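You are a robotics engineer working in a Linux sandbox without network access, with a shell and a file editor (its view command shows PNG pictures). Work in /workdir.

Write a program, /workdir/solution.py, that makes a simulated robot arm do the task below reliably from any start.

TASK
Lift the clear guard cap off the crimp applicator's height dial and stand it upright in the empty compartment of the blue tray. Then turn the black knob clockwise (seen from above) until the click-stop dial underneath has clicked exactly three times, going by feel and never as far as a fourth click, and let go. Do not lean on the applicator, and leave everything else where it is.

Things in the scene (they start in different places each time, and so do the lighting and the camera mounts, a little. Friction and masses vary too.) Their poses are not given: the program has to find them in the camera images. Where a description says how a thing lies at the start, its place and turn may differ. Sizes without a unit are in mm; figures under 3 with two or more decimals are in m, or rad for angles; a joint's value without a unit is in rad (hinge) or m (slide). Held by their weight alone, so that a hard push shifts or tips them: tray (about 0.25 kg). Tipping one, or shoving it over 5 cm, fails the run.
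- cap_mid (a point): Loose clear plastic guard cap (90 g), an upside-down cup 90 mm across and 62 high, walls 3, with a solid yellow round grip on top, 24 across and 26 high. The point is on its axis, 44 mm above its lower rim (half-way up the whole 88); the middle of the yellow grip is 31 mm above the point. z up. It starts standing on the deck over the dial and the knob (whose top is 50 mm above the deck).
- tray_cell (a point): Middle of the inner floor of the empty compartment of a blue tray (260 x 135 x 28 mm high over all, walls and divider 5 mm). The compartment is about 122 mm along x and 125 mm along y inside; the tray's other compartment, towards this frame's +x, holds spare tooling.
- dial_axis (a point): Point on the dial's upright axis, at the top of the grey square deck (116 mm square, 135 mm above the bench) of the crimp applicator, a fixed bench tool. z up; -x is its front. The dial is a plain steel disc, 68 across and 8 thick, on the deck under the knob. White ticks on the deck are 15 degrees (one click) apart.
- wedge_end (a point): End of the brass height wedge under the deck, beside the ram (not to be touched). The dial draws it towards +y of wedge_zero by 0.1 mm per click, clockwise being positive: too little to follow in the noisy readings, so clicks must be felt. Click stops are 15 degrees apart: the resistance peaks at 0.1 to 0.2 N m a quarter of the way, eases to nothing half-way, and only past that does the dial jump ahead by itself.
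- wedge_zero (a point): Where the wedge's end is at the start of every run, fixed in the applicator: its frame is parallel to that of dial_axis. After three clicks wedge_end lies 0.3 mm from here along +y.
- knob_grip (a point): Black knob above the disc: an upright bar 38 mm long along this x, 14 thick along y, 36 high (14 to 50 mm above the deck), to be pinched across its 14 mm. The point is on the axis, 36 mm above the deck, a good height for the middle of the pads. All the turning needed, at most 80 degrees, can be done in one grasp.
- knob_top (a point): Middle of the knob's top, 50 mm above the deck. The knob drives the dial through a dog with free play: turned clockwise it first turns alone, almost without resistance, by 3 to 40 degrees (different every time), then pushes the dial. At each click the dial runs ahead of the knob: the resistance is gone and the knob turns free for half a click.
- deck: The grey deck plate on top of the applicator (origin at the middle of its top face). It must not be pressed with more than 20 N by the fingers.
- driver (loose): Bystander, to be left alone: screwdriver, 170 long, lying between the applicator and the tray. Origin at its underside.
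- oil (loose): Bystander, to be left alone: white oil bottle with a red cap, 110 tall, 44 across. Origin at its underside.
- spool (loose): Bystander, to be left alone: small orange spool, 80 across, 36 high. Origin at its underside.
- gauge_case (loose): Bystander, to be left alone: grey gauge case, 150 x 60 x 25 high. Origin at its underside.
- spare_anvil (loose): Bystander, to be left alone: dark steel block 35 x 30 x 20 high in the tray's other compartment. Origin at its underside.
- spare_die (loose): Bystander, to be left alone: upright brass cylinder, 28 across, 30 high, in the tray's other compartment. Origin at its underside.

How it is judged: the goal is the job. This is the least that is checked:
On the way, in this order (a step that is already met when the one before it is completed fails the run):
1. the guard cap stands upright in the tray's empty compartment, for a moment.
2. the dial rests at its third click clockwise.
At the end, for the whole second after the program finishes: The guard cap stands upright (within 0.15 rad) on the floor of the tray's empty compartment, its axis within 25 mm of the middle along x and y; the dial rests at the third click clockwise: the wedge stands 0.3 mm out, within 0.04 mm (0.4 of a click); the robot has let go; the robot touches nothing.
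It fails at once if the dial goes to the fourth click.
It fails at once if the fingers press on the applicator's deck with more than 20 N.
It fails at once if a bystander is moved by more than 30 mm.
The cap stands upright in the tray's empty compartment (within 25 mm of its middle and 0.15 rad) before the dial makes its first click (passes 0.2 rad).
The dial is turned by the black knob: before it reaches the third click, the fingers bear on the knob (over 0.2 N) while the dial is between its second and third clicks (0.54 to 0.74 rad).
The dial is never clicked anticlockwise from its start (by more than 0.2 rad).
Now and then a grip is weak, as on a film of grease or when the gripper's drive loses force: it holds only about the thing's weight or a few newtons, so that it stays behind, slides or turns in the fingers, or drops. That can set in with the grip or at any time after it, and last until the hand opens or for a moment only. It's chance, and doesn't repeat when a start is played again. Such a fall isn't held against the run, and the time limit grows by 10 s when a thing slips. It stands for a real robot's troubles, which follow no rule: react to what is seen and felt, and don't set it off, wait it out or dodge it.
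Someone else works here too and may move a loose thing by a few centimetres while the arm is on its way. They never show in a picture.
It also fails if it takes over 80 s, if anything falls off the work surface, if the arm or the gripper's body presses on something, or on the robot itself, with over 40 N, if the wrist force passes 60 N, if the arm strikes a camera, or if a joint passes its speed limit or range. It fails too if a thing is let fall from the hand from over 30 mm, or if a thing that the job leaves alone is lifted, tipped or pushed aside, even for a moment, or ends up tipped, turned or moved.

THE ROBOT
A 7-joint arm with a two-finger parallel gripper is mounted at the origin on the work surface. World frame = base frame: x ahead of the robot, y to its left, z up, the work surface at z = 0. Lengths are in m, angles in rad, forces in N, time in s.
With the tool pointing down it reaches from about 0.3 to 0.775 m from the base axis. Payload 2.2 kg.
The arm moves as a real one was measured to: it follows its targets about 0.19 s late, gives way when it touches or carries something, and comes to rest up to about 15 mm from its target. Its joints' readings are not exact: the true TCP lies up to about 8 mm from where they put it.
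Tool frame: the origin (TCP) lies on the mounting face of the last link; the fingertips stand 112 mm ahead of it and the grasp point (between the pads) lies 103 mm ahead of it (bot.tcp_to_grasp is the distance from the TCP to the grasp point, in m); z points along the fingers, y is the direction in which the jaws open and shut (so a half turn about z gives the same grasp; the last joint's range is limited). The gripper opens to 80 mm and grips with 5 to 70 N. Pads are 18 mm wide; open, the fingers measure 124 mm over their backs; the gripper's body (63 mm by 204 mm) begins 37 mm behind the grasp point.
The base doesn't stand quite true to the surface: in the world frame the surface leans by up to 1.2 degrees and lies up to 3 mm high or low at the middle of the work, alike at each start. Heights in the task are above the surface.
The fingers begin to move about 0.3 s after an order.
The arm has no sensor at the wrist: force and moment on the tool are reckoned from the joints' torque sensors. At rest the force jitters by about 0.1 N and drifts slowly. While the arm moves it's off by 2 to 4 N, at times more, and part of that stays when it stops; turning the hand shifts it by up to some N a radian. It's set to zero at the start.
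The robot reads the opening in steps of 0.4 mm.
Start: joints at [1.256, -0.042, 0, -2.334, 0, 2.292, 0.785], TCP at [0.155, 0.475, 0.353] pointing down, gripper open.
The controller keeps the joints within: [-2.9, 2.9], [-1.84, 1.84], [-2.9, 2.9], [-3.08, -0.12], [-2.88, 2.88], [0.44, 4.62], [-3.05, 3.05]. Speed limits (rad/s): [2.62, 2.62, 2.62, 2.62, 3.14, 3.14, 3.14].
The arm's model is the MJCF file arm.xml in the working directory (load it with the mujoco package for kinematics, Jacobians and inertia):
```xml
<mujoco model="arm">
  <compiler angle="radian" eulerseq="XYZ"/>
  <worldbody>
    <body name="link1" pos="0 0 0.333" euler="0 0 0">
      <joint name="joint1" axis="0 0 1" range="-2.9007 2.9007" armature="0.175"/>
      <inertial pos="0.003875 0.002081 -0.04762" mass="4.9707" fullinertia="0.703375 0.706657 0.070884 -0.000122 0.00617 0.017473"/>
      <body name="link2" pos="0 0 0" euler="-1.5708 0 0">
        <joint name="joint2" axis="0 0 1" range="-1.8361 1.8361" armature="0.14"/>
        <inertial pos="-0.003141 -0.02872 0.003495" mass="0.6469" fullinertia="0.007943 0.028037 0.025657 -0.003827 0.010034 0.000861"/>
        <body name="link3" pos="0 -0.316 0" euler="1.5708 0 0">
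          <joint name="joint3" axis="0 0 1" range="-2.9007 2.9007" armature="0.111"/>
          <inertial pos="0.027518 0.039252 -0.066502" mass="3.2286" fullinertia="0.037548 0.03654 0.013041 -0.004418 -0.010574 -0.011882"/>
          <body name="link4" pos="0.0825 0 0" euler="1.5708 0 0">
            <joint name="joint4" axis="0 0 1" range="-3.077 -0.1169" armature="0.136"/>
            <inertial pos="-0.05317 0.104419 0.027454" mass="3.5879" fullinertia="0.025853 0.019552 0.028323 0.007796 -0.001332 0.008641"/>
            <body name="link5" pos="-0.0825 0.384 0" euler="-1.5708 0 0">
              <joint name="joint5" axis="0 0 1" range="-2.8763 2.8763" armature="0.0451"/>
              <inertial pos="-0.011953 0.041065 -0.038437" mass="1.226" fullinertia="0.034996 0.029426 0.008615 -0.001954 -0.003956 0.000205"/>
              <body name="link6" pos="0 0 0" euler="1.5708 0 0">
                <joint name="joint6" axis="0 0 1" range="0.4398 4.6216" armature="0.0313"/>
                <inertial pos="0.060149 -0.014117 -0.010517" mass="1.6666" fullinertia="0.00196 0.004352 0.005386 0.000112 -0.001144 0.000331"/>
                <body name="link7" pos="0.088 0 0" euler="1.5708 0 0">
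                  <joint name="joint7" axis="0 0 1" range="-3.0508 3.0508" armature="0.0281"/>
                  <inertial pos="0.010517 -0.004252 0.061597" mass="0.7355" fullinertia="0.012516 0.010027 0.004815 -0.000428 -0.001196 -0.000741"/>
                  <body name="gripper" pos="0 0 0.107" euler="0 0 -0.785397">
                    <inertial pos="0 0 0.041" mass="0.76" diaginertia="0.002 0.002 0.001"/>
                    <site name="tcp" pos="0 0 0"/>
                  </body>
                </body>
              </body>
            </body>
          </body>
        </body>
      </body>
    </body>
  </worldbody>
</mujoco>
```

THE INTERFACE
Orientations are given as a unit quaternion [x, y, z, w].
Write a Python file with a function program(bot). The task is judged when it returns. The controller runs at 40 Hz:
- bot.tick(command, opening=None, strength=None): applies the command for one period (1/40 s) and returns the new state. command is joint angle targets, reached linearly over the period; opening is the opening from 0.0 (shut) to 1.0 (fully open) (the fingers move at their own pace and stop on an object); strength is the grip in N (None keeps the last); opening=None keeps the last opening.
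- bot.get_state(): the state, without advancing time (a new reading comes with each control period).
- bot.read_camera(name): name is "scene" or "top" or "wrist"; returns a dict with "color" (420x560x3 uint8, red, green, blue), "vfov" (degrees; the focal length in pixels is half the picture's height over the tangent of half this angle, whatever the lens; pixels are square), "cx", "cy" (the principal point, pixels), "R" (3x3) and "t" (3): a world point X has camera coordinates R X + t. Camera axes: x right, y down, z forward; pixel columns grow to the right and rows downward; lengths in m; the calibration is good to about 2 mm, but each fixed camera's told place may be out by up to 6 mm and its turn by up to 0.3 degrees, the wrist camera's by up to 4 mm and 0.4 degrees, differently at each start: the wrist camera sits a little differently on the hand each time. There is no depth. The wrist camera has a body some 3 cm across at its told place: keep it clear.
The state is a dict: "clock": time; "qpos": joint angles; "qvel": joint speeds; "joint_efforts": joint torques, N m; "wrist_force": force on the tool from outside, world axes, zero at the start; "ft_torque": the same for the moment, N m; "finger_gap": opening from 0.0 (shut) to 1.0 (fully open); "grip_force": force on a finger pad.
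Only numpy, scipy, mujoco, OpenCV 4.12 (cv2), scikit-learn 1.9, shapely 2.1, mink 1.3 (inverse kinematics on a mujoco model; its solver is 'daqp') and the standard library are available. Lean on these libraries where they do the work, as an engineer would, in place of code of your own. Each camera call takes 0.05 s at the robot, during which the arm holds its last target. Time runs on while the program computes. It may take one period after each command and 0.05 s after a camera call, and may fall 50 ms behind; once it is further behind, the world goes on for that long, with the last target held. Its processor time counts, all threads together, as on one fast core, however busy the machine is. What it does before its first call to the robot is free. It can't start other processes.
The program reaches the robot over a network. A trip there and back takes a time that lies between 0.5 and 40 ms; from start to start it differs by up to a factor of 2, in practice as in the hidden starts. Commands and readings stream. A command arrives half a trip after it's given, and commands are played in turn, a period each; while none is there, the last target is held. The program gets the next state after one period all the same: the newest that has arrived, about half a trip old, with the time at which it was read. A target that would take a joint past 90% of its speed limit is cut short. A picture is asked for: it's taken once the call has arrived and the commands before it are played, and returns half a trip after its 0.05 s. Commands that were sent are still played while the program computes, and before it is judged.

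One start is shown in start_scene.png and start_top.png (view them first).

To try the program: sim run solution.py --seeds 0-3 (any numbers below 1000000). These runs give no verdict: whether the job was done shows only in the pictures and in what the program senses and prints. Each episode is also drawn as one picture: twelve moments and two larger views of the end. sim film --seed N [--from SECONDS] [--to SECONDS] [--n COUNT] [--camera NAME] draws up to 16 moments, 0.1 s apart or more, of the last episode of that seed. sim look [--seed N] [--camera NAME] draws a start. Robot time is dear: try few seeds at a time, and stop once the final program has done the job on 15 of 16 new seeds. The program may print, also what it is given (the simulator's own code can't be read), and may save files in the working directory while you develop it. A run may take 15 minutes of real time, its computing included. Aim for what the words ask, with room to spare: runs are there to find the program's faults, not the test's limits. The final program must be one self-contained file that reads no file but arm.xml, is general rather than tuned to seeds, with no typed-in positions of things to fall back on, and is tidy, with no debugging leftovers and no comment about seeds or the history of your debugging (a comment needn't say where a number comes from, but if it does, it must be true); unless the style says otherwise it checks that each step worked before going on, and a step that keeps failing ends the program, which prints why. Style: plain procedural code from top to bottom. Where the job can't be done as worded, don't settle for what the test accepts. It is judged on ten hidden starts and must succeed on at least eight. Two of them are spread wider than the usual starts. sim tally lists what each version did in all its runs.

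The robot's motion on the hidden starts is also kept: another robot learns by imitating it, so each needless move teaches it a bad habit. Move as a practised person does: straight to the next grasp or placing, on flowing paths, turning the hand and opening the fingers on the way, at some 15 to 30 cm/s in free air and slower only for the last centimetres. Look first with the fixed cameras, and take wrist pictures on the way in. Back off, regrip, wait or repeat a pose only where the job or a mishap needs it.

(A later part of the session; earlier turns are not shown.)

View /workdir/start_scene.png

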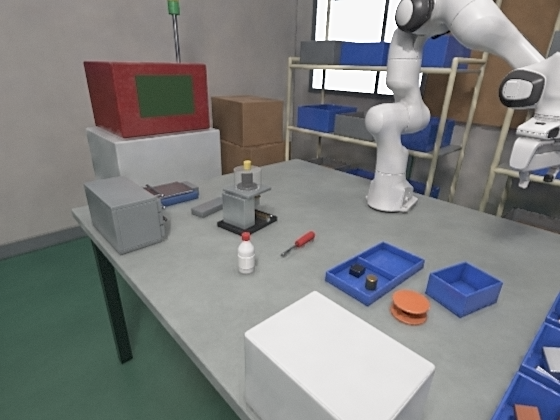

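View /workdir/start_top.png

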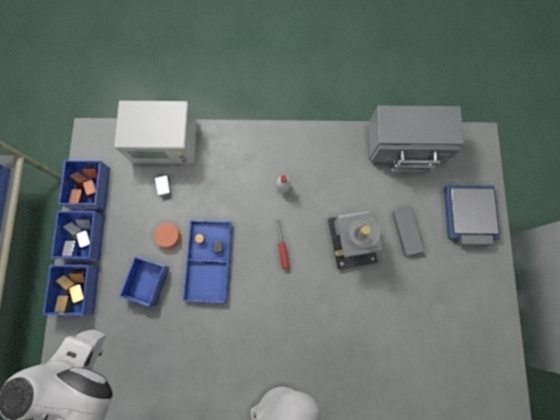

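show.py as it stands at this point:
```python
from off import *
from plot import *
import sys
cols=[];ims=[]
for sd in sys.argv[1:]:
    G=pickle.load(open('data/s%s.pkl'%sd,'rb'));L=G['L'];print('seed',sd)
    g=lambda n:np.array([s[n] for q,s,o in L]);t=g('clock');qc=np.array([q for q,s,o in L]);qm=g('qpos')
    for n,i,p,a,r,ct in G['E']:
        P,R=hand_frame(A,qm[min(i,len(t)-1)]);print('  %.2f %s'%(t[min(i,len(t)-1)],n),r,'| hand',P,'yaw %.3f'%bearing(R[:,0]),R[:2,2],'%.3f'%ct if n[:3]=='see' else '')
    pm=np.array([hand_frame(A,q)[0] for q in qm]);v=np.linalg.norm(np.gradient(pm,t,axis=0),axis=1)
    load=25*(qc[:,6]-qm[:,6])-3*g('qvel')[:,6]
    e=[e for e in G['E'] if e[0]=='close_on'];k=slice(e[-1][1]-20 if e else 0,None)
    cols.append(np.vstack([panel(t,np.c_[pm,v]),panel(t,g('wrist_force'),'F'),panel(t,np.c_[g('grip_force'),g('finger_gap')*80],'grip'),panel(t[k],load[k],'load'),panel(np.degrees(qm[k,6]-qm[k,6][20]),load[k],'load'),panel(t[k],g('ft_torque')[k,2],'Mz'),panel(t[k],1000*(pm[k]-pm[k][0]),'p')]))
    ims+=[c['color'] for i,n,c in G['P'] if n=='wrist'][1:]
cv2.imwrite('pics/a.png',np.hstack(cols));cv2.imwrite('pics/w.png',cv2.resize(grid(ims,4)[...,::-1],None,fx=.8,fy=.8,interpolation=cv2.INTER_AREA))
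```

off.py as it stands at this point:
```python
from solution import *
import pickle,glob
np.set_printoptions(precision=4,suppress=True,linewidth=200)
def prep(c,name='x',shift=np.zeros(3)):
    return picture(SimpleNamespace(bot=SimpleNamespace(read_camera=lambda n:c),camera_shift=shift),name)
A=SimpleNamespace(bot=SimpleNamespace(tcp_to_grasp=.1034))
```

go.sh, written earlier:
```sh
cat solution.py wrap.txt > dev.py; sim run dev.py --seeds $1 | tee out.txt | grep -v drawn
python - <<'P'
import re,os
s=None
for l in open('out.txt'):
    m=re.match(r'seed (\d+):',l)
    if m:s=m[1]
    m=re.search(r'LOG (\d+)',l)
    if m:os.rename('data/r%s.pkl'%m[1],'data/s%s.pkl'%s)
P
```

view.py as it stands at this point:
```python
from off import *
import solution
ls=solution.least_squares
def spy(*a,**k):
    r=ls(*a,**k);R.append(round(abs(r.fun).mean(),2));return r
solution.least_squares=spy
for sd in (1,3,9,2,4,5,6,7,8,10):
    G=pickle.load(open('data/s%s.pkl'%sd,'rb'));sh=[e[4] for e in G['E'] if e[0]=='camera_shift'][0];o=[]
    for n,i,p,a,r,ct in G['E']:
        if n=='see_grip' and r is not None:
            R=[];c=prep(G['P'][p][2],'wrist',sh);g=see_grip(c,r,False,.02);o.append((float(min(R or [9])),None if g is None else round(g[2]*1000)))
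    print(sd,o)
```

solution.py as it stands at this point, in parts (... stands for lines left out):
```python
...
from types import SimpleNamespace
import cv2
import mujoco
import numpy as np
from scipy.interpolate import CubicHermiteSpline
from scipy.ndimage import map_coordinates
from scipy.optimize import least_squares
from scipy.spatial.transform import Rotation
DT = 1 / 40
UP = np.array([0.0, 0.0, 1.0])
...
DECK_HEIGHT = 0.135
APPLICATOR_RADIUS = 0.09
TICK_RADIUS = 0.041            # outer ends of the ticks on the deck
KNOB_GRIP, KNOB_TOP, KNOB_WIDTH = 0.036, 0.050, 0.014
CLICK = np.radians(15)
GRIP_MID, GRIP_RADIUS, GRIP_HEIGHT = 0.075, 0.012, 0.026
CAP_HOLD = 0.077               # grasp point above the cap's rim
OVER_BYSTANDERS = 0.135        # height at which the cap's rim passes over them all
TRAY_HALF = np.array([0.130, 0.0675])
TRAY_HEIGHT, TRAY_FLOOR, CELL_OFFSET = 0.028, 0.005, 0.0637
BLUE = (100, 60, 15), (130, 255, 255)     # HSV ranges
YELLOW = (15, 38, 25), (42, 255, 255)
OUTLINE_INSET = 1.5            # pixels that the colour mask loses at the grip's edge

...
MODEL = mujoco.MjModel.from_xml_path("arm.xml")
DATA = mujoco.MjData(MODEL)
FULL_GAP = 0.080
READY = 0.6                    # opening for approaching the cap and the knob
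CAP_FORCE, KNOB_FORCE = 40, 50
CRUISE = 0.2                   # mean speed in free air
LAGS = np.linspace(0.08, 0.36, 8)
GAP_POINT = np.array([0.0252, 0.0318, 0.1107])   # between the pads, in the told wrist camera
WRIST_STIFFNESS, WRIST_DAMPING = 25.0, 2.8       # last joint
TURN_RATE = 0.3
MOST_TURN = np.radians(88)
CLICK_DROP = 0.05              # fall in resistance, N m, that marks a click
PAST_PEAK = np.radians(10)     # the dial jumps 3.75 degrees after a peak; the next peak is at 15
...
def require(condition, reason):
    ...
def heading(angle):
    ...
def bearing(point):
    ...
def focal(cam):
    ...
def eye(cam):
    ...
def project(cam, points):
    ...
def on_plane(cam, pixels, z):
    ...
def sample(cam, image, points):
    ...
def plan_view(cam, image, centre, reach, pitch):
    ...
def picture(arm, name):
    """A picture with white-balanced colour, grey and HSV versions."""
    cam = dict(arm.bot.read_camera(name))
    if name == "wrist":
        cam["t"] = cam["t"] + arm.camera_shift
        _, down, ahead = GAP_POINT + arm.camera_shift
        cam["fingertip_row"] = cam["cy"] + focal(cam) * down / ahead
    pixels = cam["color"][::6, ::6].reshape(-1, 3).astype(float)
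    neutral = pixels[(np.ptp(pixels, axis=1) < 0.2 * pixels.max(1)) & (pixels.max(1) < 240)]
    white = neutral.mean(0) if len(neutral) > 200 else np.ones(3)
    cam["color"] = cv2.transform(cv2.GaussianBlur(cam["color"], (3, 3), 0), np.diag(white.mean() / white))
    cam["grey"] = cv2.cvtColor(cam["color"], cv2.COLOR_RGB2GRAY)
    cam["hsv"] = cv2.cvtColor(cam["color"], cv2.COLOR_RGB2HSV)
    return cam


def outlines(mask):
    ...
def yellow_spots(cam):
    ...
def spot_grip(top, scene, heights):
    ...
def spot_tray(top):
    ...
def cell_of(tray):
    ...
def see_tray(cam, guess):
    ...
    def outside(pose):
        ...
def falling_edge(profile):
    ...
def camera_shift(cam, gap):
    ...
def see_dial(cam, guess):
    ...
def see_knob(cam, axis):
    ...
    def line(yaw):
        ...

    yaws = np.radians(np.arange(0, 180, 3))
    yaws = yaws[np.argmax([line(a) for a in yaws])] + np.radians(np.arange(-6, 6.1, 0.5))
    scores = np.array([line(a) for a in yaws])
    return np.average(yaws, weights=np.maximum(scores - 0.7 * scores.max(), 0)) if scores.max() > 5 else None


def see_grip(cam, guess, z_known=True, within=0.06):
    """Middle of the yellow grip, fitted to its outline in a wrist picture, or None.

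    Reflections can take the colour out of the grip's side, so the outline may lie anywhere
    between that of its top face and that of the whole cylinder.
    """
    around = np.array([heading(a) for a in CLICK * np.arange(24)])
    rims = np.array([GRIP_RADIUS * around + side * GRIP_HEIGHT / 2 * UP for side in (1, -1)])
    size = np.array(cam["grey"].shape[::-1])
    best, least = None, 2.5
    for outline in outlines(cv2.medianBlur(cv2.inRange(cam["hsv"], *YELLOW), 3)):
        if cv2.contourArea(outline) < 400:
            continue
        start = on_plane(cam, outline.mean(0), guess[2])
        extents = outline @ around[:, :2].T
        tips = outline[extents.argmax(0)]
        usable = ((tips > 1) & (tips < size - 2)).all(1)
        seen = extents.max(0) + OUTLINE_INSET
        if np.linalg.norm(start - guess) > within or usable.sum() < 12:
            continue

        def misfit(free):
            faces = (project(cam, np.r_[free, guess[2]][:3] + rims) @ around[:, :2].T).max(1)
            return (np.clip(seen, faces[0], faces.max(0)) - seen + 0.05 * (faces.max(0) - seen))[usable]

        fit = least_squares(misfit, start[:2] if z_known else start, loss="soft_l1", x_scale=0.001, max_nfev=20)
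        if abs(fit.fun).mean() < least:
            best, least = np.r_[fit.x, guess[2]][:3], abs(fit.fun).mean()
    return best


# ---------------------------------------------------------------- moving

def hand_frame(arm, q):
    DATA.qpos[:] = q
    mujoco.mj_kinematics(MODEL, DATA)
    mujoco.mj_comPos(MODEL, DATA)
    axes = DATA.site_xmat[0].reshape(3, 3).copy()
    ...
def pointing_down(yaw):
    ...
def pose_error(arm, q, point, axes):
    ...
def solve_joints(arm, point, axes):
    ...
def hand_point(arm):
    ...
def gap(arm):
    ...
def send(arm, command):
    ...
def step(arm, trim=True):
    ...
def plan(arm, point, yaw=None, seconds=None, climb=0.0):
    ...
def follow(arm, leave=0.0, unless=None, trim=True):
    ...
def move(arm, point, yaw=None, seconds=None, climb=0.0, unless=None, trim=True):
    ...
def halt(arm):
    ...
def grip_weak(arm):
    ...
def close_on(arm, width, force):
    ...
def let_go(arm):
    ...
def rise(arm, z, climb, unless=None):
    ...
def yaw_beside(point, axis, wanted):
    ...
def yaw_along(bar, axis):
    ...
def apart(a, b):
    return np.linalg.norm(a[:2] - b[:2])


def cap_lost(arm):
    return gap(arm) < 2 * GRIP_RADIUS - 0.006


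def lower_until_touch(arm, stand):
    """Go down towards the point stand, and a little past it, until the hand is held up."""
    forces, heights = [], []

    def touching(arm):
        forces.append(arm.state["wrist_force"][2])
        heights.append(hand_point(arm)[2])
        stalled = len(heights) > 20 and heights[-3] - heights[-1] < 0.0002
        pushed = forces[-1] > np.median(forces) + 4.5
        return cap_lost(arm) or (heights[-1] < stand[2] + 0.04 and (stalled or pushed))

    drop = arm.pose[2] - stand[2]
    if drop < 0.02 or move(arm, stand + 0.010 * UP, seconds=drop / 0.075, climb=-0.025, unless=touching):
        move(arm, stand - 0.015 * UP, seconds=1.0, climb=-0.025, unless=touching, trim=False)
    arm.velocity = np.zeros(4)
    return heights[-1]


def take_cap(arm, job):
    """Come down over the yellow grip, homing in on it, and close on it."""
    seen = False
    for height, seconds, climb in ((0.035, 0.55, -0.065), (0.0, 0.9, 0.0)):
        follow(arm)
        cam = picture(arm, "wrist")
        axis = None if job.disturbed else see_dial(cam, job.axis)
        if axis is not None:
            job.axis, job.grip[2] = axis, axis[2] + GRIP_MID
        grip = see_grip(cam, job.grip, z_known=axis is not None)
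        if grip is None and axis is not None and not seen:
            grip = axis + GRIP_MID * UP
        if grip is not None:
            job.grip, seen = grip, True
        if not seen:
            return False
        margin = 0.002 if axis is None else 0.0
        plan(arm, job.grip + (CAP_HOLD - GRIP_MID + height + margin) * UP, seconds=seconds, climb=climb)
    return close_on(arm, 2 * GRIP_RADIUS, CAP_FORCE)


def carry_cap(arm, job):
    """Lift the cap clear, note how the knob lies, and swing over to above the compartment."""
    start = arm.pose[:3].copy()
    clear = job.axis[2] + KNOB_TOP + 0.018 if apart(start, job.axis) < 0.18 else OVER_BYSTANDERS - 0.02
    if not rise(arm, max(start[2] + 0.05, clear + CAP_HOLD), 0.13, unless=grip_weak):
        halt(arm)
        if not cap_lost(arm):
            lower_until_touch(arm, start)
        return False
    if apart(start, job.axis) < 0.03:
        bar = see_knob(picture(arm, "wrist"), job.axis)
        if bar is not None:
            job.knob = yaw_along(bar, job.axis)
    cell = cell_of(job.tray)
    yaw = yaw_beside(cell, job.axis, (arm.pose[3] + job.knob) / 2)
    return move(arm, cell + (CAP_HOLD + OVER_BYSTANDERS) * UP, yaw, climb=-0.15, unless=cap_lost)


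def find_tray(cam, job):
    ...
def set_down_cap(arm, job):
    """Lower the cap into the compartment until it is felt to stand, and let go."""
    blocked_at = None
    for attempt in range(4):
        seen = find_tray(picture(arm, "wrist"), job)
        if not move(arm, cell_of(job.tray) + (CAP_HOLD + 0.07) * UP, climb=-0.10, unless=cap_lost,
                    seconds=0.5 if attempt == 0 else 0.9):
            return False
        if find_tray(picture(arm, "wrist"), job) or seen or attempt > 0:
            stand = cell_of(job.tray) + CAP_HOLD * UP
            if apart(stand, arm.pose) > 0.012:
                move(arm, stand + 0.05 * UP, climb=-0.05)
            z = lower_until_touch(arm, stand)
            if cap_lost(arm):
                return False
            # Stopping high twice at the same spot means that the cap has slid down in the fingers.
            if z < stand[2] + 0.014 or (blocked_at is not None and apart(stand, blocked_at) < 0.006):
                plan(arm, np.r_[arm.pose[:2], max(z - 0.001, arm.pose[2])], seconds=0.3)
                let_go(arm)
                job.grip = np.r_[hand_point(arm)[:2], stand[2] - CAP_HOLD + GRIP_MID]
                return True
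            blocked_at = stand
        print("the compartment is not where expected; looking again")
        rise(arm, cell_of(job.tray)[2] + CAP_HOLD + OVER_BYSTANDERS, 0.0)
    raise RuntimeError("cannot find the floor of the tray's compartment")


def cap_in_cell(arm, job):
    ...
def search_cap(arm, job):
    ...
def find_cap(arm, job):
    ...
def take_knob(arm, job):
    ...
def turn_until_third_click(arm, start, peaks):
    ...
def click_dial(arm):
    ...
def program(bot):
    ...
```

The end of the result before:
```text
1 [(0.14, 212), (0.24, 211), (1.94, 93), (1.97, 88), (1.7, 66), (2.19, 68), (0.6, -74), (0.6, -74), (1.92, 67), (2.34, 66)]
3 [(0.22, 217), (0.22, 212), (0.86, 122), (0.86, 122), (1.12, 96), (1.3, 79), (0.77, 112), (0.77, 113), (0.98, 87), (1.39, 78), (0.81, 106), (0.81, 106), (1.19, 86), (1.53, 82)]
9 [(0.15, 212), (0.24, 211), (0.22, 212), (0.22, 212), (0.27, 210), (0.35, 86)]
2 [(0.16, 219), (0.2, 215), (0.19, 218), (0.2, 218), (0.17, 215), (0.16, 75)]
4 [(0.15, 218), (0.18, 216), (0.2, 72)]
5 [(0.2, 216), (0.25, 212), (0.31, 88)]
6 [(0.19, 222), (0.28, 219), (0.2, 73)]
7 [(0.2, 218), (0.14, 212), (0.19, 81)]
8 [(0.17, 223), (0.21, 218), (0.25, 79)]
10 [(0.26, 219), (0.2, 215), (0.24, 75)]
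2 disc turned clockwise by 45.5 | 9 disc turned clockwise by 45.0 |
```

```bash
cd /workdir; python show.py 9 | cut -c1-130 | sed -n 8,24p; python - <<'E'
from off import *
G=pickle.load(open('data/s9.pkl','rb'));k=[e[1] for e in G['E'] if e[0]=='take_cap'][0]
for q,s,o in G['L'][k-4:k+50:2]:print(round(s['clock'],2),o,round(s['grip_force'],1),round(s['finger_gap']*80,1),hand_frame(A,s['qpos'])[0])
E
```

```text
  5.41 see_grip [ 0.6352 -0.2807  0.2127] | hand [ 0.6385 -0.2818  0.2595] yaw -0.406 [-0.0097 -0.0025] 0.006
  6.83 close_on True | hand [ 0.6348 -0.2802  0.2146] yaw -0.402 [-0.001  -0.0021] 
  6.83 take_cap True | hand [ 0.6348 -0.2802  0.2146] yaw -0.402 [-0.001  -0.0021] 
  8.11 carry_cap False | hand [ 0.6377 -0.2814  0.2231] yaw -0.400 [ 0.0132 -0.0057] 
  9.16 let_go None | hand [ 0.6354 -0.2807  0.214 ] yaw -0.400 [0.0004 0.0003] 
  10.26 see_grip [ 0.6348 -0.2799  0.2123] | hand [ 0.6353 -0.2806  0.2874] yaw -0.400 [ 0.0072 -0.0015] 0.004
  10.26 find_cap None | hand [ 0.6353 -0.2806  0.2874] yaw -0.400 [ 0.0072 -0.0015] 
  10.64 see_grip [ 0.6343 -0.28    0.2115] | hand [ 0.6347 -0.2803  0.2878] yaw -0.400 [0.003  0.0003] 0.004
  11.28 see_grip [ 0.6344 -0.2796  0.2105] | hand [ 0.6327 -0.2795  0.2557] yaw -0.400 [-0.0137  0.0073] 0.004
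  12.70 close_on True | hand [ 0.6344 -0.2796  0.2142] yaw -0.399 [0.0005 0.001 ] 
  12.70 take_cap True | hand [ 0.6344 -0.2796  0.2142] yaw -0.399 [0.0005 0.001 ] 
  13.68 see_knob 0.06793668816889296 | hand [ 0.6369 -0.2805  0.2682] yaw -0.399 [ 0.0169 -0.0054] 0.012
  15.80 carry_cap True | hand [0.5951 0.1244 0.2413] yaw -0.128 [-0.0092  0.0058] 
  15.80 see_tray [0.654  0.1319 0.008  0.2638] | hand [0.5951 0.1244 0.2413] yaw -0.128 [-0.0092  0.0058] 0.024
  15.80 find_tray True | hand [0.5951 0.1244 0.2413] yaw -0.128 [-0.0092  0.0058] 
  16.38 see_tray [0.6534 0.133  0.0055 0.2675] | hand [0.5919 0.1185 0.1732] yaw -0.140 [-0.0072  0.003 ] 0.012
  16.38 find_tray True | hand [0.5919 0.1185 0.1732] yaw -0.140 [-0.0072  0.003 ] 
6.73 0.0 0.0 29.8 [ 0.6346 -0.2803  0.2146]
6.78 0.0 0.6 25.1 [ 0.6347 -0.2802  0.2146]
6.83 0.0 40.0 23.0 [ 0.6348 -0.2802  0.2146]
6.88 0.0 40.0 23.0 [ 0.6348 -0.2802  0.2146]
6.93 0.0 40.0 23.0 [ 0.6348 -0.2802  0.2146]
6.98 0.0 40.0 23.0 [ 0.6348 -0.2801  0.2146]
7.03 0.0 7.1 23.7 [ 0.6348 -0.2801  0.2146]
7.08 0.0 2.6 23.7 [ 0.6348 -0.2801  0.2146]
7.13 0.0 2.3 23.7 [ 0.6348 -0.2801  0.2146]
7.18 0.0 2.2 23.7 [ 0.6348 -0.2801  0.2147]
7.23 0.0 2.2 23.7 [ 0.635  -0.2801  0.2148]
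7.28 0.0 2.2 23.7 [ 0.6352 -0.2802  0.2152]
7.33 0.0 2.2 23.7 [ 0.6356 -0.2803  0.2159]
7.38 0.0 2.2 23.7 [ 0.636  -0.2805  0.2167]
7.43 0.0 2.2 23.7 [ 0.6364 -0.2807  0.2177]
7.48 0.0 2.2 23.7 [ 0.6367 -0.2808  0.2187]
7.53 0.0 2.2 23.7 [ 0.637  -0.281   0.2197]
7.58 0.0 2.2 23.7 [ 0.6373 -0.2811  0.2206]
7.63 0.0 2.2 23.7 [ 0.6375 -0.2812  0.2214]
7.68 0.0 2.2 23.7 [ 0.6376 -0.2813  0.2221]
7.73 0.0 2.2 23.7 [ 0.6377 -0.2813  0.2227]
7.78 0.0 2.2 23.7 [ 0.6377 -0.2814  0.223 ]
7.83 0.0 2.2 23.7 [ 0.6377 -0.2814  0.2231]
7.88 0.0 2.2 23.7 [ 0.6377 -0.2814  0.2231]
7.93 0.0 2.2 23.7 [ 0.6377 -0.2814  0.2231]
7.98 0.0 2.2 23.7 [ 0.6377 -0.2814  0.2231]
8.03 0.0 2.2 23.7 [ 0.6377 -0.2814  0.2231]
```

```bash
cd /workdir; python - <<'E'
s=open('solution.py').read()
a=s.index('def see_grip');b=s.index('# ---------------------------------------------------------------- moving')
s=s[:a]+'''def see_grip(cam, guess, standing=True, within=0.06):
    """Middle of the yellow grip, fitted to its outline in a wrist picture, or None.

    Unless the cap is known to be standing at the guessed height, its height and lean are fitted
    too, and one that has fallen over is not accepted. Reflections can take the colour out of the
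    grip's side, so the outline may lie anywhere between that of its top face and of the whole.
    """
    around = np.array([heading(a) for a in CLICK * np.arange(24)])
    rims = np.concatenate([GRIP_RADIUS * around + side * GRIP_HEIGHT / 2 * UP for side in (1, -1)])
    size = np.array(cam["grey"].shape[::-1])
    best, least = None, 2.0 if standing else 1.0
    for outline in outlines(cv2.medianBlur(cv2.inRange(cam["hsv"], *YELLOW), 3)):
        if cv2.contourArea(outline) < 400:
            continue
        start = np.r_[on_plane(cam, outline.mean(0), guess[2]), 0, 0, 0]    # place and rotation vector
        extents = outline @ around[:, :2].T
        tips = outline[extents.argmax(0)]
        usable = ((tips > 1) & (tips < size - 2)).all(1)
        seen = extents.max(0) + OUTLINE_INSET
        if np.linalg.norm(start[:3] - guess) > within or usable.sum() < 12:
            continue

        def misfit(free):
            pose = np.r_[free, start[len(free):]]
            model = project(cam, pose[:3] + Rotation.from_rotvec(pose[3:]).apply(rims)) @ around[:, :2].T
            face, whole = model[:len(around)].max(0), model.max(0)
            return np.r_[(np.clip(seen, face, whole) - seen + 0.05 * (whole - seen))[usable], 2 * pose[3:]]

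        free = 2 if standing else 5
        fit = least_squares(misfit, start[:free], loss="soft_l1", x_scale=[0.001, 0.001, 0.001, 0.05, 0.05][:free],
                            max_nfev=20)
        if abs(fit.fun).mean() < least and np.linalg.norm(fit.x[3:]) < MOST_LEAN:
            best, least = np.r_[fit.x, guess[2]][:3], abs(fit.fun).mean()
    return best


'''+s[b:]
s=s.replace("z_known=","standing=")
s=s.replace("OVER_BYSTANDERS =","MOST_LEAN = 0.5                # of a cap that can still be taken from above\nOVER_BYSTANDERS =")
s=s.replace('''        if not seen:
            return False
''','''        require(seen or not job.disturbed, "the cap has fallen over and cannot be taken from above")
        if not seen:
            return False
''')
s=s.replace('''    if not rise(arm, max(start[2] + 0.05, clear + CAP_HOLD), 0.13, unless=grip_weak):
        halt(arm)
        if not cap_lost(arm):
            lower_until_touch(arm, start)
        return False
''','''    regrips = 0
    while not rise(arm, max(start[2] + 0.05, clear + CAP_HOLD), 0.13, unless=grip_weak):
        regrips += 1
        require(regrips < 4, "the grip on the cap keeps giving way")
        print("the grip on the cap gave way; putting it back to take hold again")
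        halt(arm)
        if not cap_lost(arm):
            lower_until_touch(arm, start, 0.0)
        if cap_lost(arm):
            return False
        let_go(arm)
        plan(arm, start, seconds=0.4)
        if not close_on(arm, 2 * GRIP_RADIUS, CAP_FORCE):
            return False
''')
s=s.replace('''def lower_until_touch(arm, stand):
    """Go down towards the point stand, and a little past it, until the hand is held up."""''','''def lower_until_touch(arm, stand, past):
    """Go down to the point stand, and up to `past` below it, until the hand is held up. Returns its height."""''')
s=s.replace("        move(arm, stand - 0.015 * UP, seconds=1.0, climb=-0.025, unless=touching, trim=False)","        move(arm, stand - past * UP, seconds=(0.012 + past) / 0.025, climb=-0.025, unless=touching, trim=False)")
s=s.replace("z = lower_until_touch(arm, stand)","z = lower_until_touch(arm, stand, 0.015)")
open('solution.py','w').write(s)
E
cat > view.py <<'E'
from off import *
import solution
ls=solution.least_squares
def spy(*a,**k):
    r=ls(*a,**k);R.append((round(float(abs(r.fun).mean()),2),round(float(np.linalg.norm(r.x[3:])),2),round(r.x[2]*1000)));return r
solution.least_squares=spy
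for sd in (1,3,9,2,4,5,6,7,8,10):
    G=pickle.load(open('data/s%s.pkl'%sd,'rb'));sh=[e[4] for e in G['E'] if e[0]=='camera_shift'][0];o=[]
    for n,i,p,a,r,ct in G['E']:
        if n=='see_grip' and r is not None:
            R=[];c=prep(G['P'][p][2],'wrist',sh);g=see_grip(c,r,False,.02);o.append(R)
    print(sd,*o)
E
python view.py
```

```text
1 [(0.09, 0.03, 212)] [(0.16, 0.06, 211)] [(0.44, 0.78, 69)] [(0.44, 0.68, 67)] [(0.39, 0.59, 41)] [(1.81, 0.16, 70)] [(0.27, 0.33, -115)] [(0.27, 0.33, -115)] [(0.44, 0.6, 41)] [(0.63, 0.51, 49)]
3 [(0.15, 0.04, 217)] [(0.16, 0.05, 212)] [(0.47, 0.78, 100)] [(0.47, 0.78, 100)] [(0.55, 0.83, 80)] [(0.65, 0.73, 67)] [(0.39, 0.95, 81)] [(0.39, 0.95, 81)] [(0.51, 0.79, 69)] [(0.61, 0.74, 68)] [(0.44, 0.8, 82)] [(0.44, 0.8, 82)] [(1.02, 0.05, 85)] [(0.64, 0.79, 71)]
9 [(0.12, 0.03, 213)] [(0.17, 0.07, 212)] [(0.16, 0.06, 213)] [(0.16, 0.06, 213)] [(0.18, 0.06, 211)] [(0.25, 0.09, 86)]
2 [(0.13, 0.03, 219)] [(0.16, 0.03, 214)] [(0.14, 0.05, 218)] [(0.14, 0.02, 218)] [(0.14, 0.01, 215)] [(0.15, 0.02, 75)]
4 [(0.13, 0.01, 218)] [(0.12, 0.02, 215)] [(0.17, 0.02, 72)]
5 [(0.12, 0.04, 215)] [(0.18, 0.08, 212)] [(0.23, 0.07, 89)]
6 [(0.17, 0.02, 222)] [(0.16, 0.05, 219)] [(0.15, 0.06, 74)]
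7 [(0.14, 0.04, 218)] [(0.11, 0.03, 212)] [(0.16, 0.02, 82)]
8 [(0.13, 0.05, 223)] [(0.16, 0.06, 218)] [(0.21, 0.03, 79)]
10 [(0.19, 0.03, 218)] [(0.13, 0.06, 215)] [(0.19, 0.05, 75)]
```

```bash
cd /workdir; sed -i 's/^MOST_LEAN = 0.5  /MOST_LEAN = 0.42 /; s/2.0 if standing else 1.0/2.0 if standing else 0.8/' solution.py
cat > fc.txt <<'E'
def _fault(o,f):
    n=len(_LOG['L']);ev=lambda k:[e[1] for e in _LOG['E'] if e[0]==k]
    if ev('take_cap') and 56<n-ev('take_cap')[0]<64: o=.4     # drop half-way
    return o,f
E
cat > fd.txt <<'E'
def _fault(o,f):
    n=len(_LOG['L']);ev=lambda k:[e[1] for e in _LOG['E'] if e[0]==k]
    if ev('take_cap') and 4<n-ev('take_cap')[0] and not ev('let_go') and o==0: f=5     # weak at lift
    return o,f
_st=see_tray;_n=[0]
def see_tray(c,g):     # tray 'moved' after the last look
    r=_st(c,g);_n[0]+=1
    return r+[0,.03,0,0] if _n[0]<3 and r is not None else r
E
bash go.sh 5,8 fc.txt; grep drawn out.txt; bash go.sh 7 fd.txt; grep drawn out.txt; python show.py 5 8 7 | cut -c1-120 | grep -v -E "spot_tray|camera_sh|let_go|find_|dial|knob"
```

```text
seed 5: ran (34.77 s)
  peaks (forces smoothed over 0.04 s; joint_speed as a share of its limit): {'wrist_N': 5.44, 'joint_speed': 0.31}
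  printed:
    the grip on the cap gave way; putting it back to take hold again
    the cap is not in place; going for it again
    the grip on the cap gave way; putting it back to take hold again
    clicks felt at [34.2 49.2 64.3] degrees
    done: the cap is in the tray and the dial has clicked three times
    LOG 3385036923
seed 8: ran (47.63 s)
  peaks (forces smoothed over 0.04 s; joint_speed as a share of its limit): {'wrist_N': 5.06, 'joint_speed': 0.53}
  printed:
    the cap is not in place; going for it again
    the compartment is not where expected; looking again
    the cap is not in place; going for it again
    clicks felt at [37.9 52.7 68. ] degrees
    done: the cap is in the tray and the dial has clicked three times
    LOG 3396921557
2 run
seed 5 drawn, picture: /workdir/pics/film_59_5.png
seed 8 drawn, picture: /workdir/pics/film_59_8.png
seed 7: ran (27.84 s)
  peaks (forces smoothed over 0.04 s; joint_speed as a share of its limit): {'wrist_N': 8.11, 'joint_speed': 0.35}
  printed:
    the grip on the cap gave way; putting it back to take hold again
    the compartment is not where expected; looking again
    clicks felt at [17.9 33.1 48. ] degrees
    done: the cap is in the tray and the dial has clicked three times
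    LOG 3424237211
1 run
seed 7 drawn, picture: /workdir/pics/film_60_7.png
seed 5
  0.15 spot_grip [ 0.5753 -0.2694  0.207 ] | hand [0.1551 0.4757 0.2508] yaw 1.256 [0.0005 0.0017] 
  4.57 see_grip [ 0.574  -0.274   0.2132] | hand [ 0.5692 -0.2703  0.2982] yaw -0.426 [-0.0034 -0.0022] 0.004
  5.18 see_grip [ 0.5758 -0.274   0.2137] | hand [ 0.578  -0.2754  0.2588] yaw -0.437 [-0.0073 -0.0012] 0.004
  6.61 close_on True | hand [ 0.5753 -0.2742  0.2158] yaw -0.438 [-0.0012 -0.003 ] 
  6.61 take_cap True | hand [ 0.5753 -0.2742  0.2158] yaw -0.438 [-0.0012 -0.003 ] 
  8.71 carry_cap False | hand [ 0.5738 -0.2728  0.2566] yaw -0.439 [-0.0191  0.009 ] 
  10.55 see_grip [ 0.5492 -0.2691  0.2175] | hand [ 0.5762 -0.2739  0.2852] yaw -0.439 [ 0.0211 -0.0096] 0.008
  11.04 see_grip [ 0.549  -0.2691  0.2182] | hand [ 0.5609 -0.273   0.2855] yaw -0.448 [-0.0028  0.0022] 0.009
  11.66 see_grip [ 0.5482 -0.2685  0.2159] | hand [ 0.5458 -0.2675  0.2645] yaw -0.441 [-0.0087  0.0055] 0.004
  13.08 close_on True | hand [ 0.548  -0.2685  0.2185] yaw -0.437 [-0.0003  0.0004] 
  13.08 take_cap True | hand [ 0.548  -0.2685  0.2185] yaw -0.437 [-0.0003  0.0004] 
  15.73 close_on True | hand [ 0.5482 -0.2685  0.2189] yaw -0.437 [0.     0.0005] 
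  19.23 carry_cap True | hand [0.5825 0.2262 0.2373] yaw -0.414 [-0.0123  0.0024] 
  19.23 see_tray [ 0.6568  0.2072  0.0107 -0.2682] | hand [0.5825 0.2262 0.2373] yaw -0.414 [-0.0123  0.0024] 0.012
  19.79 see_tray [ 0.6568  0.2085  0.0084 -0.2653] | hand [0.5933 0.2261 0.1779] yaw -0.424 [-0.0083  0.0007] 0.012
  21.72 set_down_cap True | hand [0.5959 0.225  0.0957] yaw -0.431 [0.0008 0.0028] 
  22.51 see_tray [ 0.6569  0.2092  0.0085 -0.264 ] | hand [0.6012 0.2271 0.1533] yaw -0.431 [0.0197 0.0103] 0.011
  22.51 see_grip [0.6021 0.2236 0.0884] | hand [0.6012 0.2271 0.1533] yaw -0.431 [0.0197 0.0103] 0.004
  27.34 close_on True | hand [ 0.5727 -0.2738  0.1748] yaw -0.430 [-0.0001 -0.0002] 
  31.69 turn_until_third_click None | hand [ 0.5727 -0.2739  0.1747] yaw -1.653 [-0.0002 -0.0001] 
seed 8
  0.16 spot_grip [0.5846 0.3363 0.213 ] | hand [0.1551 0.4757 0.2508] yaw 1.256 [0.0005 0.0017] 
  2.59 see_grip [0.5862 0.3305 0.2202] | hand [0.5812 0.3312 0.3037] yaw 0.543 [0.0136 0.0032] 0.008
  3.22 see_grip [0.5869 0.3321 0.2202] | hand [0.588  0.3333 0.2663] yaw 0.525 [-0.0081 -0.0095] 0.004
  4.64 close_on True | hand [0.5866 0.3314 0.2222] yaw 0.521 [ 0.0012 -0.0018] 
  4.64 take_cap True | hand [0.5866 0.3314 0.2222] yaw 0.521 [ 0.0012 -0.0018] 
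  6.85 carry_cap False | hand [0.5674 0.158  0.3605] yaw 0.433 [-0.0179 -0.0012] 
  7.97 see_grip None | hand [0.5396 0.063  0.3518] yaw 0.409 [-0.0196  0.0025] 0.012
  7.97 see_grip [0.5727 0.2    0.0989] | hand [0.5396 0.063  0.3518] yaw 0.409 [-0.0196  0.0025] 0.008
  10.72 see_grip [0.5765 0.2077 0.0934] | hand [0.5719 0.2012 0.1727] yaw -1.566 [-0.002   0.0035] 0.016
  11.36 see_grip None | hand [0.5737 0.2048 0.1399] yaw -1.567 [-0.0005  0.0038] 0.012
  12.78 close_on True | hand [0.5778 0.2083 0.0967] yaw -1.564 [-0.0002  0.0002] 
  12.78 take_cap True | hand [0.5778 0.2083 0.0967] yaw -1.564 [-0.0002  0.0002] 
  17.46 carry_cap True | hand [ 0.4915 -0.1903  0.2436] yaw -0.756 [-0.0076 -0.0022] 
  17.46 see_tray [ 0.5536 -0.2073  0.0003 -0.0654] | hand [ 0.4915 -0.1903  0.2436] yaw -0.756 [-0.0076 -0.0022] 0.012
  18.03 see_tray [ 0.5544 -0.2062 -0.0021 -0.0636] | hand [ 0.488  -0.1996  0.1706] yaw -0.731 [-0.0063 -0.0033] 0.012
  20.82 see_tray [ 0.5541 -0.2067 -0.0003 -0.066 ] | hand [ 0.4905 -0.2023  0.2146] yaw -0.720 [ 0.0026 -0.0038] 0.012
  21.79 see_tray [ 0.5544 -0.206  -0.0022 -0.0641] | hand [ 0.4883 -0.2009  0.1639] yaw -0.721 [-0.0145  0.0075] 0.012
  23.22 set_down_cap True | hand [ 0.4921 -0.2027  0.0954] yaw -0.721 [ 0.0078 -0.0019] 
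  24.02 see_tray [ 0.5545 -0.2056 -0.0023 -0.0622] | hand [ 0.496  -0.2039  0.1545] yaw -0.720 [ 0.0097 -0.0004] 0.012
  24.02 see_grip [ 0.4874 -0.1864  0.0778] | hand [ 0.496  -0.2039  0.1545] yaw -0.720 [ 0.0097 -0.0004] 0.004
  24.65 see_tray [ 0.554  -0.2066 -0.0009 -0.0663] | hand [ 0.492  -0.2018  0.2122] yaw -0.720 [0.012  0.0007] 0.012
  24.65 see_grip [ 0.4894 -0.1888  0.0778] | hand [ 0.492  -0.2018  0.2122] yaw -0.720 [0.012  0.0007] 0.004
  27.02 see_grip None | hand [ 0.4917 -0.2022  0.2956] yaw -0.718 [0.003  0.0009] 0.012
  27.02 see_grip [ 0.4961 -0.194   0.1007] | hand [ 0.4917 -0.2022  0.2956] yaw -0.718 [0.003  0.0009] 0.008
  28.03 see_grip [ 0.4933 -0.191   0.0897] | hand [ 0.49   -0.1961  0.1775] yaw -0.728 [-0.0225  0.0061] 0.012
  28.66 see_grip [ 0.4902 -0.1889  0.0851] | hand [ 0.493  -0.1921  0.1384] yaw -0.724 [-0.0033 -0.0016] 0.011
  30.08 close_on True | hand [ 0.4908 -0.1894  0.0878] yaw -0.721 [-0.0016 -0.002 ] 
  30.08 take_cap True | hand [ 0.4908 -0.1894  0.0878] yaw -0.721 [-0.0016 -0.002 ] 
  31.93 carry_cap True | hand [ 0.4889 -0.1929  0.2278] yaw -0.410 [ 0.0103 -0.0072] 
  31.93 see_tray [ 0.5541 -0.2065 -0.0005 -0.0603] | hand [ 0.4889 -0.1929  0.2278] yaw -0.410 [ 0.0103 -0.0072] 0.012
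  32.52 see_tray [ 0.5543 -0.2063 -0.0023 -0.0654] | hand [ 0.4852 -0.1964  0.1701] yaw -0.300 [-0.0136  0.0026] 0.012
  34.22 set_down_cap True | hand [ 0.4894 -0.2019  0.0873] yaw -0.289 [-0.0005 -0.0024] 
  35.02 see_tray None | hand [ 0.4992 -0.2064  0.1414] yaw -0.291 [ 0.013  -0.0078] 0.012
  35.02 see_grip [ 0.4824 -0.2003  0.0777] | hand [ 0.4992 -0.2064  0.1414] yaw -0.291 [ 0.013  -0.0078] 0.008
  40.10 close_on True | hand [0.5862 0.3333 0.1809] yaw 0.134 [0.0002 0.0029] 
  44.55 turn_until_third_click None | hand [0.5865 0.334  0.1809] yaw -1.140 [0.0028 0.004 ] 
seed 7
  0.17 spot_grip [ 0.5259 -0.0948  0.21  ] | hand [0.1551 0.4757 0.2508] yaw 1.256 [0.0005 0.0017] 
  3.73 see_grip [ 0.5276 -0.0985  0.2131] | hand [ 0.5188 -0.097   0.3025] yaw -0.165 [-0.0065  0.0016] 0.004
  4.37 see_grip [ 0.5297 -0.0982  0.2136] | hand [ 0.5313 -0.0991  0.2573] yaw -0.178 [-0.0041  0.    ] 0.000
  5.79 close_on True | hand [ 0.5294 -0.0984  0.2149] yaw -0.178 [-0.0006 -0.0012] 
  5.79 take_cap True | hand [ 0.5294 -0.0984  0.2149] yaw -0.178 [-0.0006 -0.0012] 
  8.42 close_on True | hand [ 0.5297 -0.0983  0.2149] yaw -0.178 [-0.0002 -0.0012] 
  10.71 carry_cap True | hand [0.546  0.1075 0.2402] yaw 0.639 [-0.0115 -0.0011] 
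  10.71 see_tray [0.6202 0.1132 0.0063 0.2019] | hand [0.546  0.1075 0.2402] yaw 0.639 [-0.0115 -0.0011] 0.016
  11.28 see_tray [0.6211 0.1139 0.0042 0.2032] | hand [0.5546 0.1263 0.1757] yaw 0.693 [-0.0092  0.0002] 0.008
  13.86 see_tray [0.6209 0.1125 0.0039 0.209 ] | hand [0.5588 0.1308 0.2196] yaw 0.690 [0.0047 0.0026] 0.008
  14.83 see_tray [0.6209 0.1144 0.0049 0.2048] | hand [0.5553 0.1    0.1689] yaw 0.675 [-0.0184 -0.0038] 0.008
  16.81 set_down_cap True | hand [0.5578 0.0998 0.0881] yaw 0.693 [ 0.0018 -0.0002] 
  17.61 see_tray [0.6213 0.1151 0.0038 0.2084] | hand [0.5661 0.1028 0.1436] yaw 0.696 [0.0176 0.0028] 0.012
  17.61 see_grip [0.5597 0.1021 0.0849] | hand [0.5661 0.1028 0.1436] yaw 0.696 [0.0176 0.0028] 0.004
  21.41 close_on True | hand [ 0.5297 -0.0969  0.1732] yaw -0.773 [-0.0009 -0.0011] 
  24.76 turn_until_third_click None | hand [ 0.5298 -0.0968  0.1732] yaw -1.707 [-0.0009 -0.0011]
```

View /workdir/pics/film_59_8.png

```bash
cd /workdir; python - <<'E'
from off import *
G=pickle.load(open('data/s5.pkl','rb'))
for k in [e[1] for e in G['E'] if e[0]=='take_cap']:
  for q,s,o in G['L'][k-2:k+85:4]:print(round(s['clock'],2),o,round(s['grip_force'],1),round(s['finger_gap']*80,1),hand_frame(A,s['qpos'])[0][2].round(4))
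  print()
E
sed -n 1,62p solution.py; sed -n '/^# -* the dial/,$p' solution.py
```

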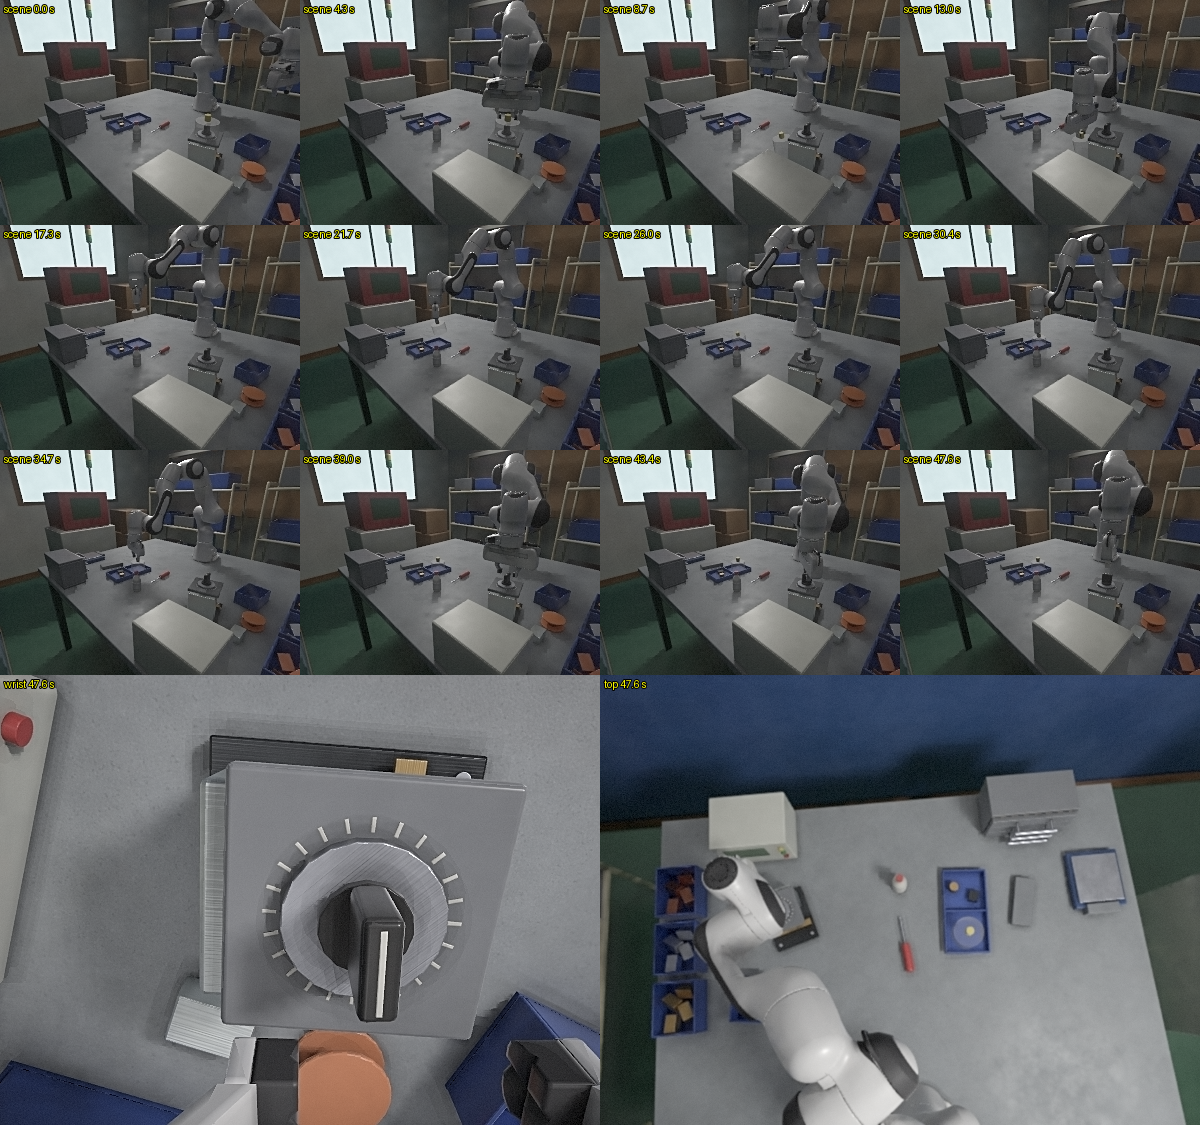

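```text
6.56 0.0 0.1 24.0 0.2158
6.66 0.0 40.0 23.0 0.2158
6.76 0.0 40.0 23.0 0.2158
6.86 0.0 40.0 23.0 0.2158
6.96 0.0 40.0 23.0 0.2158
7.06 0.0 40.0 23.0 0.2165
7.16 0.0 40.0 23.0 0.22
7.26 0.0 40.0 23.0 0.2272
7.36 0.0 40.0 23.0 0.2377
7.46 0.0 40.0 23.0 0.2508
7.56 0.0 40.0 23.0 0.265
7.66 0.0 40.0 23.0 0.2781
7.76 0.0 40.0 23.0 0.2874
7.86 0.0 40.0 23.0 0.2916
7.96 0.0 40.0 23.0 0.2918
8.06 0.4 40.0 23.0 0.2914
8.16 0.4 40.0 23.0 0.2911
8.26 0.0 40.0 23.0 0.2899
8.36 0.0 0.0 24.0 0.2862
8.46 0.0 0.0 30.5 0.2801
8.56 0.0 0.0 29.1 0.272
8.66 0.0 0.0 20.4 0.262

13.03 0.0 0.1 24.0 0.2184
13.13 0.0 39.9 23.0 0.2185
13.23 0.0 40.0 23.0 0.2185
13.33 0.0 6.5 23.7 0.2187
13.43 0.0 6.3 23.7 0.2194
13.53 0.0 6.3 23.7 0.2213
13.63 0.0 6.3 23.7 0.2239
13.73 0.0 6.3 23.7 0.2265
13.83 0.0 6.3 23.3 0.2284
13.93 0.0 6.3 23.3 0.2298
14.03 0.0 6.3 23.3 0.2303
14.13 0.0 6.3 23.3 0.2303
14.23 0.0 6.3 23.3 0.2303
14.33 0.6 6.3 23.3 0.2302
14.43 0.6 6.3 23.3 0.2296
14.53 0.6 6.3 23.3 0.229
14.63 0.6 0.0 24.4 0.2286
14.73 0.6 0.0 32.6 0.2279
14.83 0.6 0.0 42.3 0.2274
14.93 0.6 0.0 47.4 0.227
15.03 0.6 0.0 48.1 0.2263
15.13 0.0 0.0 48.1 0.2248

"""Move the guard cap into the tray, then turn the height dial three clicks clockwise.

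Positions are those of the grasp point in the world frame; a pose is (x, y, z, yaw) with
the tool pointing down.
"""
from types import SimpleNamespace

import cv2
import mujoco
import numpy as np
from scipy.interpolate import CubicHermiteSpline
from scipy.ndimage import map_coordinates
from scipy.optimize import least_squares
from scipy.spatial.transform import Rotation

DT = 1 / 40
UP = np.array([0.0, 0.0, 1.0])

# Things
DECK_HEIGHT = 0.135
APPLICATOR_RADIUS = 0.09
TICK_RADIUS = 0.041            # outer ends of the ticks on the deck
KNOB_GRIP, KNOB_TOP, KNOB_WIDTH = 0.036, 0.050, 0.014
CLICK = np.radians(15)
GRIP_MID, GRIP_RADIUS, GRIP_HEIGHT = 0.075, 0.012, 0.026
CAP_HOLD = 0.077               # grasp point above the cap's rim
MOST_LEAN = 0.42               # of a cap that can still be taken from above
OVER_BYSTANDERS = 0.135        # height at which the cap's rim passes over them all
TRAY_HALF = np.array([0.130, 0.0675])
TRAY_HEIGHT, TRAY_FLOOR, CELL_OFFSET = 0.028, 0.005, 0.0637
BLUE = (100, 60, 15), (130, 255, 255)     # HSV ranges
YELLOW = (15, 38, 25), (42, 255, 255)
OUTLINE_INSET = 1.5            # pixels that the colour mask loses at the grip's edge

# Robot
MODEL = mujoco.MjModel.from_xml_path("arm.xml")
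DATA = mujoco.MjData(MODEL)
FULL_GAP = 0.080
READY = 0.6                    # opening for approaching the cap and the knob
CAP_FORCE, KNOB_FORCE = 40, 50
CRUISE = 0.2                   # mean speed in free air
LAGS = np.linspace(0.08, 0.36, 8)
GAP_POINT = np.array([0.0252, 0.0318, 0.1107])   # between the pads, in the told wrist camera
WRIST_STIFFNESS, WRIST_DAMPING = 25.0, 2.8       # last joint
TURN_RATE = 0.3
MOST_TURN = np.radians(88)
CLICK_DROP = 0.05              # fall in resistance, N m, that marks a click
PAST_PEAK = np.radians(10)     # the dial jumps 3.75 degrees after a peak; the next peak is at 15

cv2.setNumThreads(1)


def require(condition, reason):
    if not condition:
        raise RuntimeError(reason)


def heading(angle):
    return np.array([np.cos(angle), np.sin(angle), 0.0])


def bearing(point):
# ---------------------------------------------------------------- the dial

def take_knob(arm, job):
    """Come down over the knob, lining the pads up with its bar, and pinch it."""
    move(arm, job.axis + (KNOB_GRIP + 0.085) * UP, job.knob, climb=-0.11)
    for height, seconds, climb in ((0.038, 0.55, -0.065), (0.0, 1.0, 0.0)):
        follow(arm)
        for _ in range(3):
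            cam = picture(arm, "wrist")
            axis = see_dial(cam, job.axis)
            job.axis = job.axis if axis is None else axis
            bar = see_knob(cam, job.axis)
            if bar is not None:
                break
            halt(arm)
        require(bar is not None, "the knob is not to be seen")
        turn = (bar - job.knob + np.pi / 2) % np.pi - np.pi / 2
        job.knob = job.knob + turn if abs(turn) < 0.1 else yaw_along(bar, job.axis)
        seconds = max(seconds, abs(job.knob - arm.pose[3]))
        plan(arm, job.axis + (KNOB_GRIP + height) * UP, job.knob, seconds, climb)
    require(close_on(arm, KNOB_WIDTH, KNOB_FORCE), "cannot get a firm hold of the knob")


def turn_until_third_click(arm, start, peaks):
    """Turn the last joint steadily, feeling for clicks by how far it falls behind its target.

    Angles are the last joint's; peaks gathers those of the clicks' peak resistance.
    Returns None once past the third click, or the angle at which the grip gave way.
    """
    angles, loads, since = [], [], 0
    held, under_way = gap(arm), arm.state["qpos"][6] + np.radians(1.2)
    for _ in range(round(2 * MOST_TURN / TURN_RATE / DT)):
        third = np.mean([p + CLICK * (2 - round((p - peaks[0]) / CLICK)) for p in peaks]) if peaks else np.inf
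        target = arm.command[6] + TURN_RATE * DT
        if target > third + PAST_PEAK:
            break
        arm.pose[3] -= TURN_RATE * DT
        send(arm, np.r_[arm.command[:6], target])
        angle = arm.state["qpos"][6]
        if grip_weak(arm) or gap(arm) > held + 0.0006:
            recent = np.array(loads[-12:])
            if len(recent) > 3 and recent[-1] > recent.min() + CLICK_DROP * 0.6:
                onset = angles[-len(recent) + np.argmax(recent > recent.min() + CLICK_DROP * 0.6)]
                peaks.append(onset + CLICK / 5)
            return angle
        require(angle < start + MOST_TURN, "no third click within the knob's travel")
        require(not peaks or angle < max(peaks) + 1.5 * CLICK, "a click was not felt where it was due")
        if angle < under_way:
            continue
        angles.append(angle)
        loads.append(WRIST_STIFFNESS * (target - angle) - WRIST_DAMPING * arm.state["qvel"][6])
        if peaks and angle < max(peaks) + CLICK / 2:
            since = len(loads)
        elif max(loads[-2:]) < max(loads[since:]) - CLICK_DROP:
            crest = np.array(loads[since:]) > max(loads[since:]) - CLICK_DROP / 2
            peaks.append(np.array(angles[since:])[crest][-12:].mean())
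    return None


def click_dial(arm):
    """Turn the knob through three clicks, taking hold again if the grip gives way."""
    start, peaks = arm.state["qpos"][6], []
    for _ in range(4):
        slipped_at = turn_until_third_click(arm, start, peaks)
        if slipped_at is None:
            break
        print("the grip on the knob gave way; taking hold again")
        plan(arm, arm.pose[:3], arm.pose[3] + arm.command[6] - max(slipped_at - CLICK / 5, start), 0.3)
        let_go(arm)
        require(close_on(arm, KNOB_WIDTH, KNOB_FORCE), "cannot get a firm hold of the knob again")
    require(slipped_at is None, "the grip on the knob keeps giving way")
    print("clicks felt at", np.degrees(np.array(peaks) - start).round(1), "degrees")
    require(peaks and max(peaks) - peaks[0] > 1.5 * CLICK, "the third click was not felt")


# ---------------------------------------------------------------- the job

def program(bot):
    state = bot.get_state()
    arm = SimpleNamespace(bot=bot, state=state, command=state["qpos"].copy(), velocity=np.zeros(4), path=[],
                          trail=[], trim=np.zeros(6), opening=READY, strength=CAP_FORCE, camera_shift=np.zeros(3))
    point, axes = hand_frame(arm, state["qpos"])
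    arm.pose = np.r_[point, bearing(axes[:, 0])]
    try:
        # Find the cap and the tray with the fixed cameras.
        for _ in range(3):
            top, scene = picture(arm, "top"), picture(arm, "scene")
            grip = spot_grip(top, scene, DECK_HEIGHT + GRIP_MID + np.arange(-0.015, 0.016, 0.003))
            tray = spot_tray(top)
            if grip is not None and tray is not None:
                break
        require(grip is not None, "the cap is not to be seen")
        require(tray is not None, "the tray is not to be seen")
        job = SimpleNamespace(grip=grip, axis=grip - GRIP_MID * UP, tray=tray, knob=bearing(grip), disturbed=False)

        # Head for the cap; on the way, the fingertips show how the wrist camera sits.
        plan(arm, grip + 0.08 * UP, bearing(grip), climb=-0.10)
        follow(arm, unless=lambda arm: gap(arm) < READY * FULL_GAP + 0.0003)
        for _ in range(3):
            shift = camera_shift(picture(arm, "wrist"), gap(arm))
            if shift is not None:
                arm.camera_shift = shift
                break
            follow(arm, leave=len(arm.path) * DT / 2)

        # Stand the cap in the empty compartment.
        tries = 1
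        while not (take_cap(arm, job) and carry_cap(arm, job) and set_down_cap(arm, job) and cap_in_cell(arm, job)):
            require(tries < 4, "the cap keeps slipping or missing the compartment")
            print("the cap is not in place; going for it again")
            find_cap(arm, job)
            tries += 1

        # Turn the dial, let go and draw back.
        take_knob(arm, job)
        click_dial(arm)
        plan(arm, arm.pose[:3], seconds=0.1)
        let_go(arm)
        rise(arm, arm.pose[2] + 0.06, 0.0)
        print("done: the cap is in the tray and the dial has clicked three times")
    except RuntimeError as reason:
        print("stopped:", reason)
```

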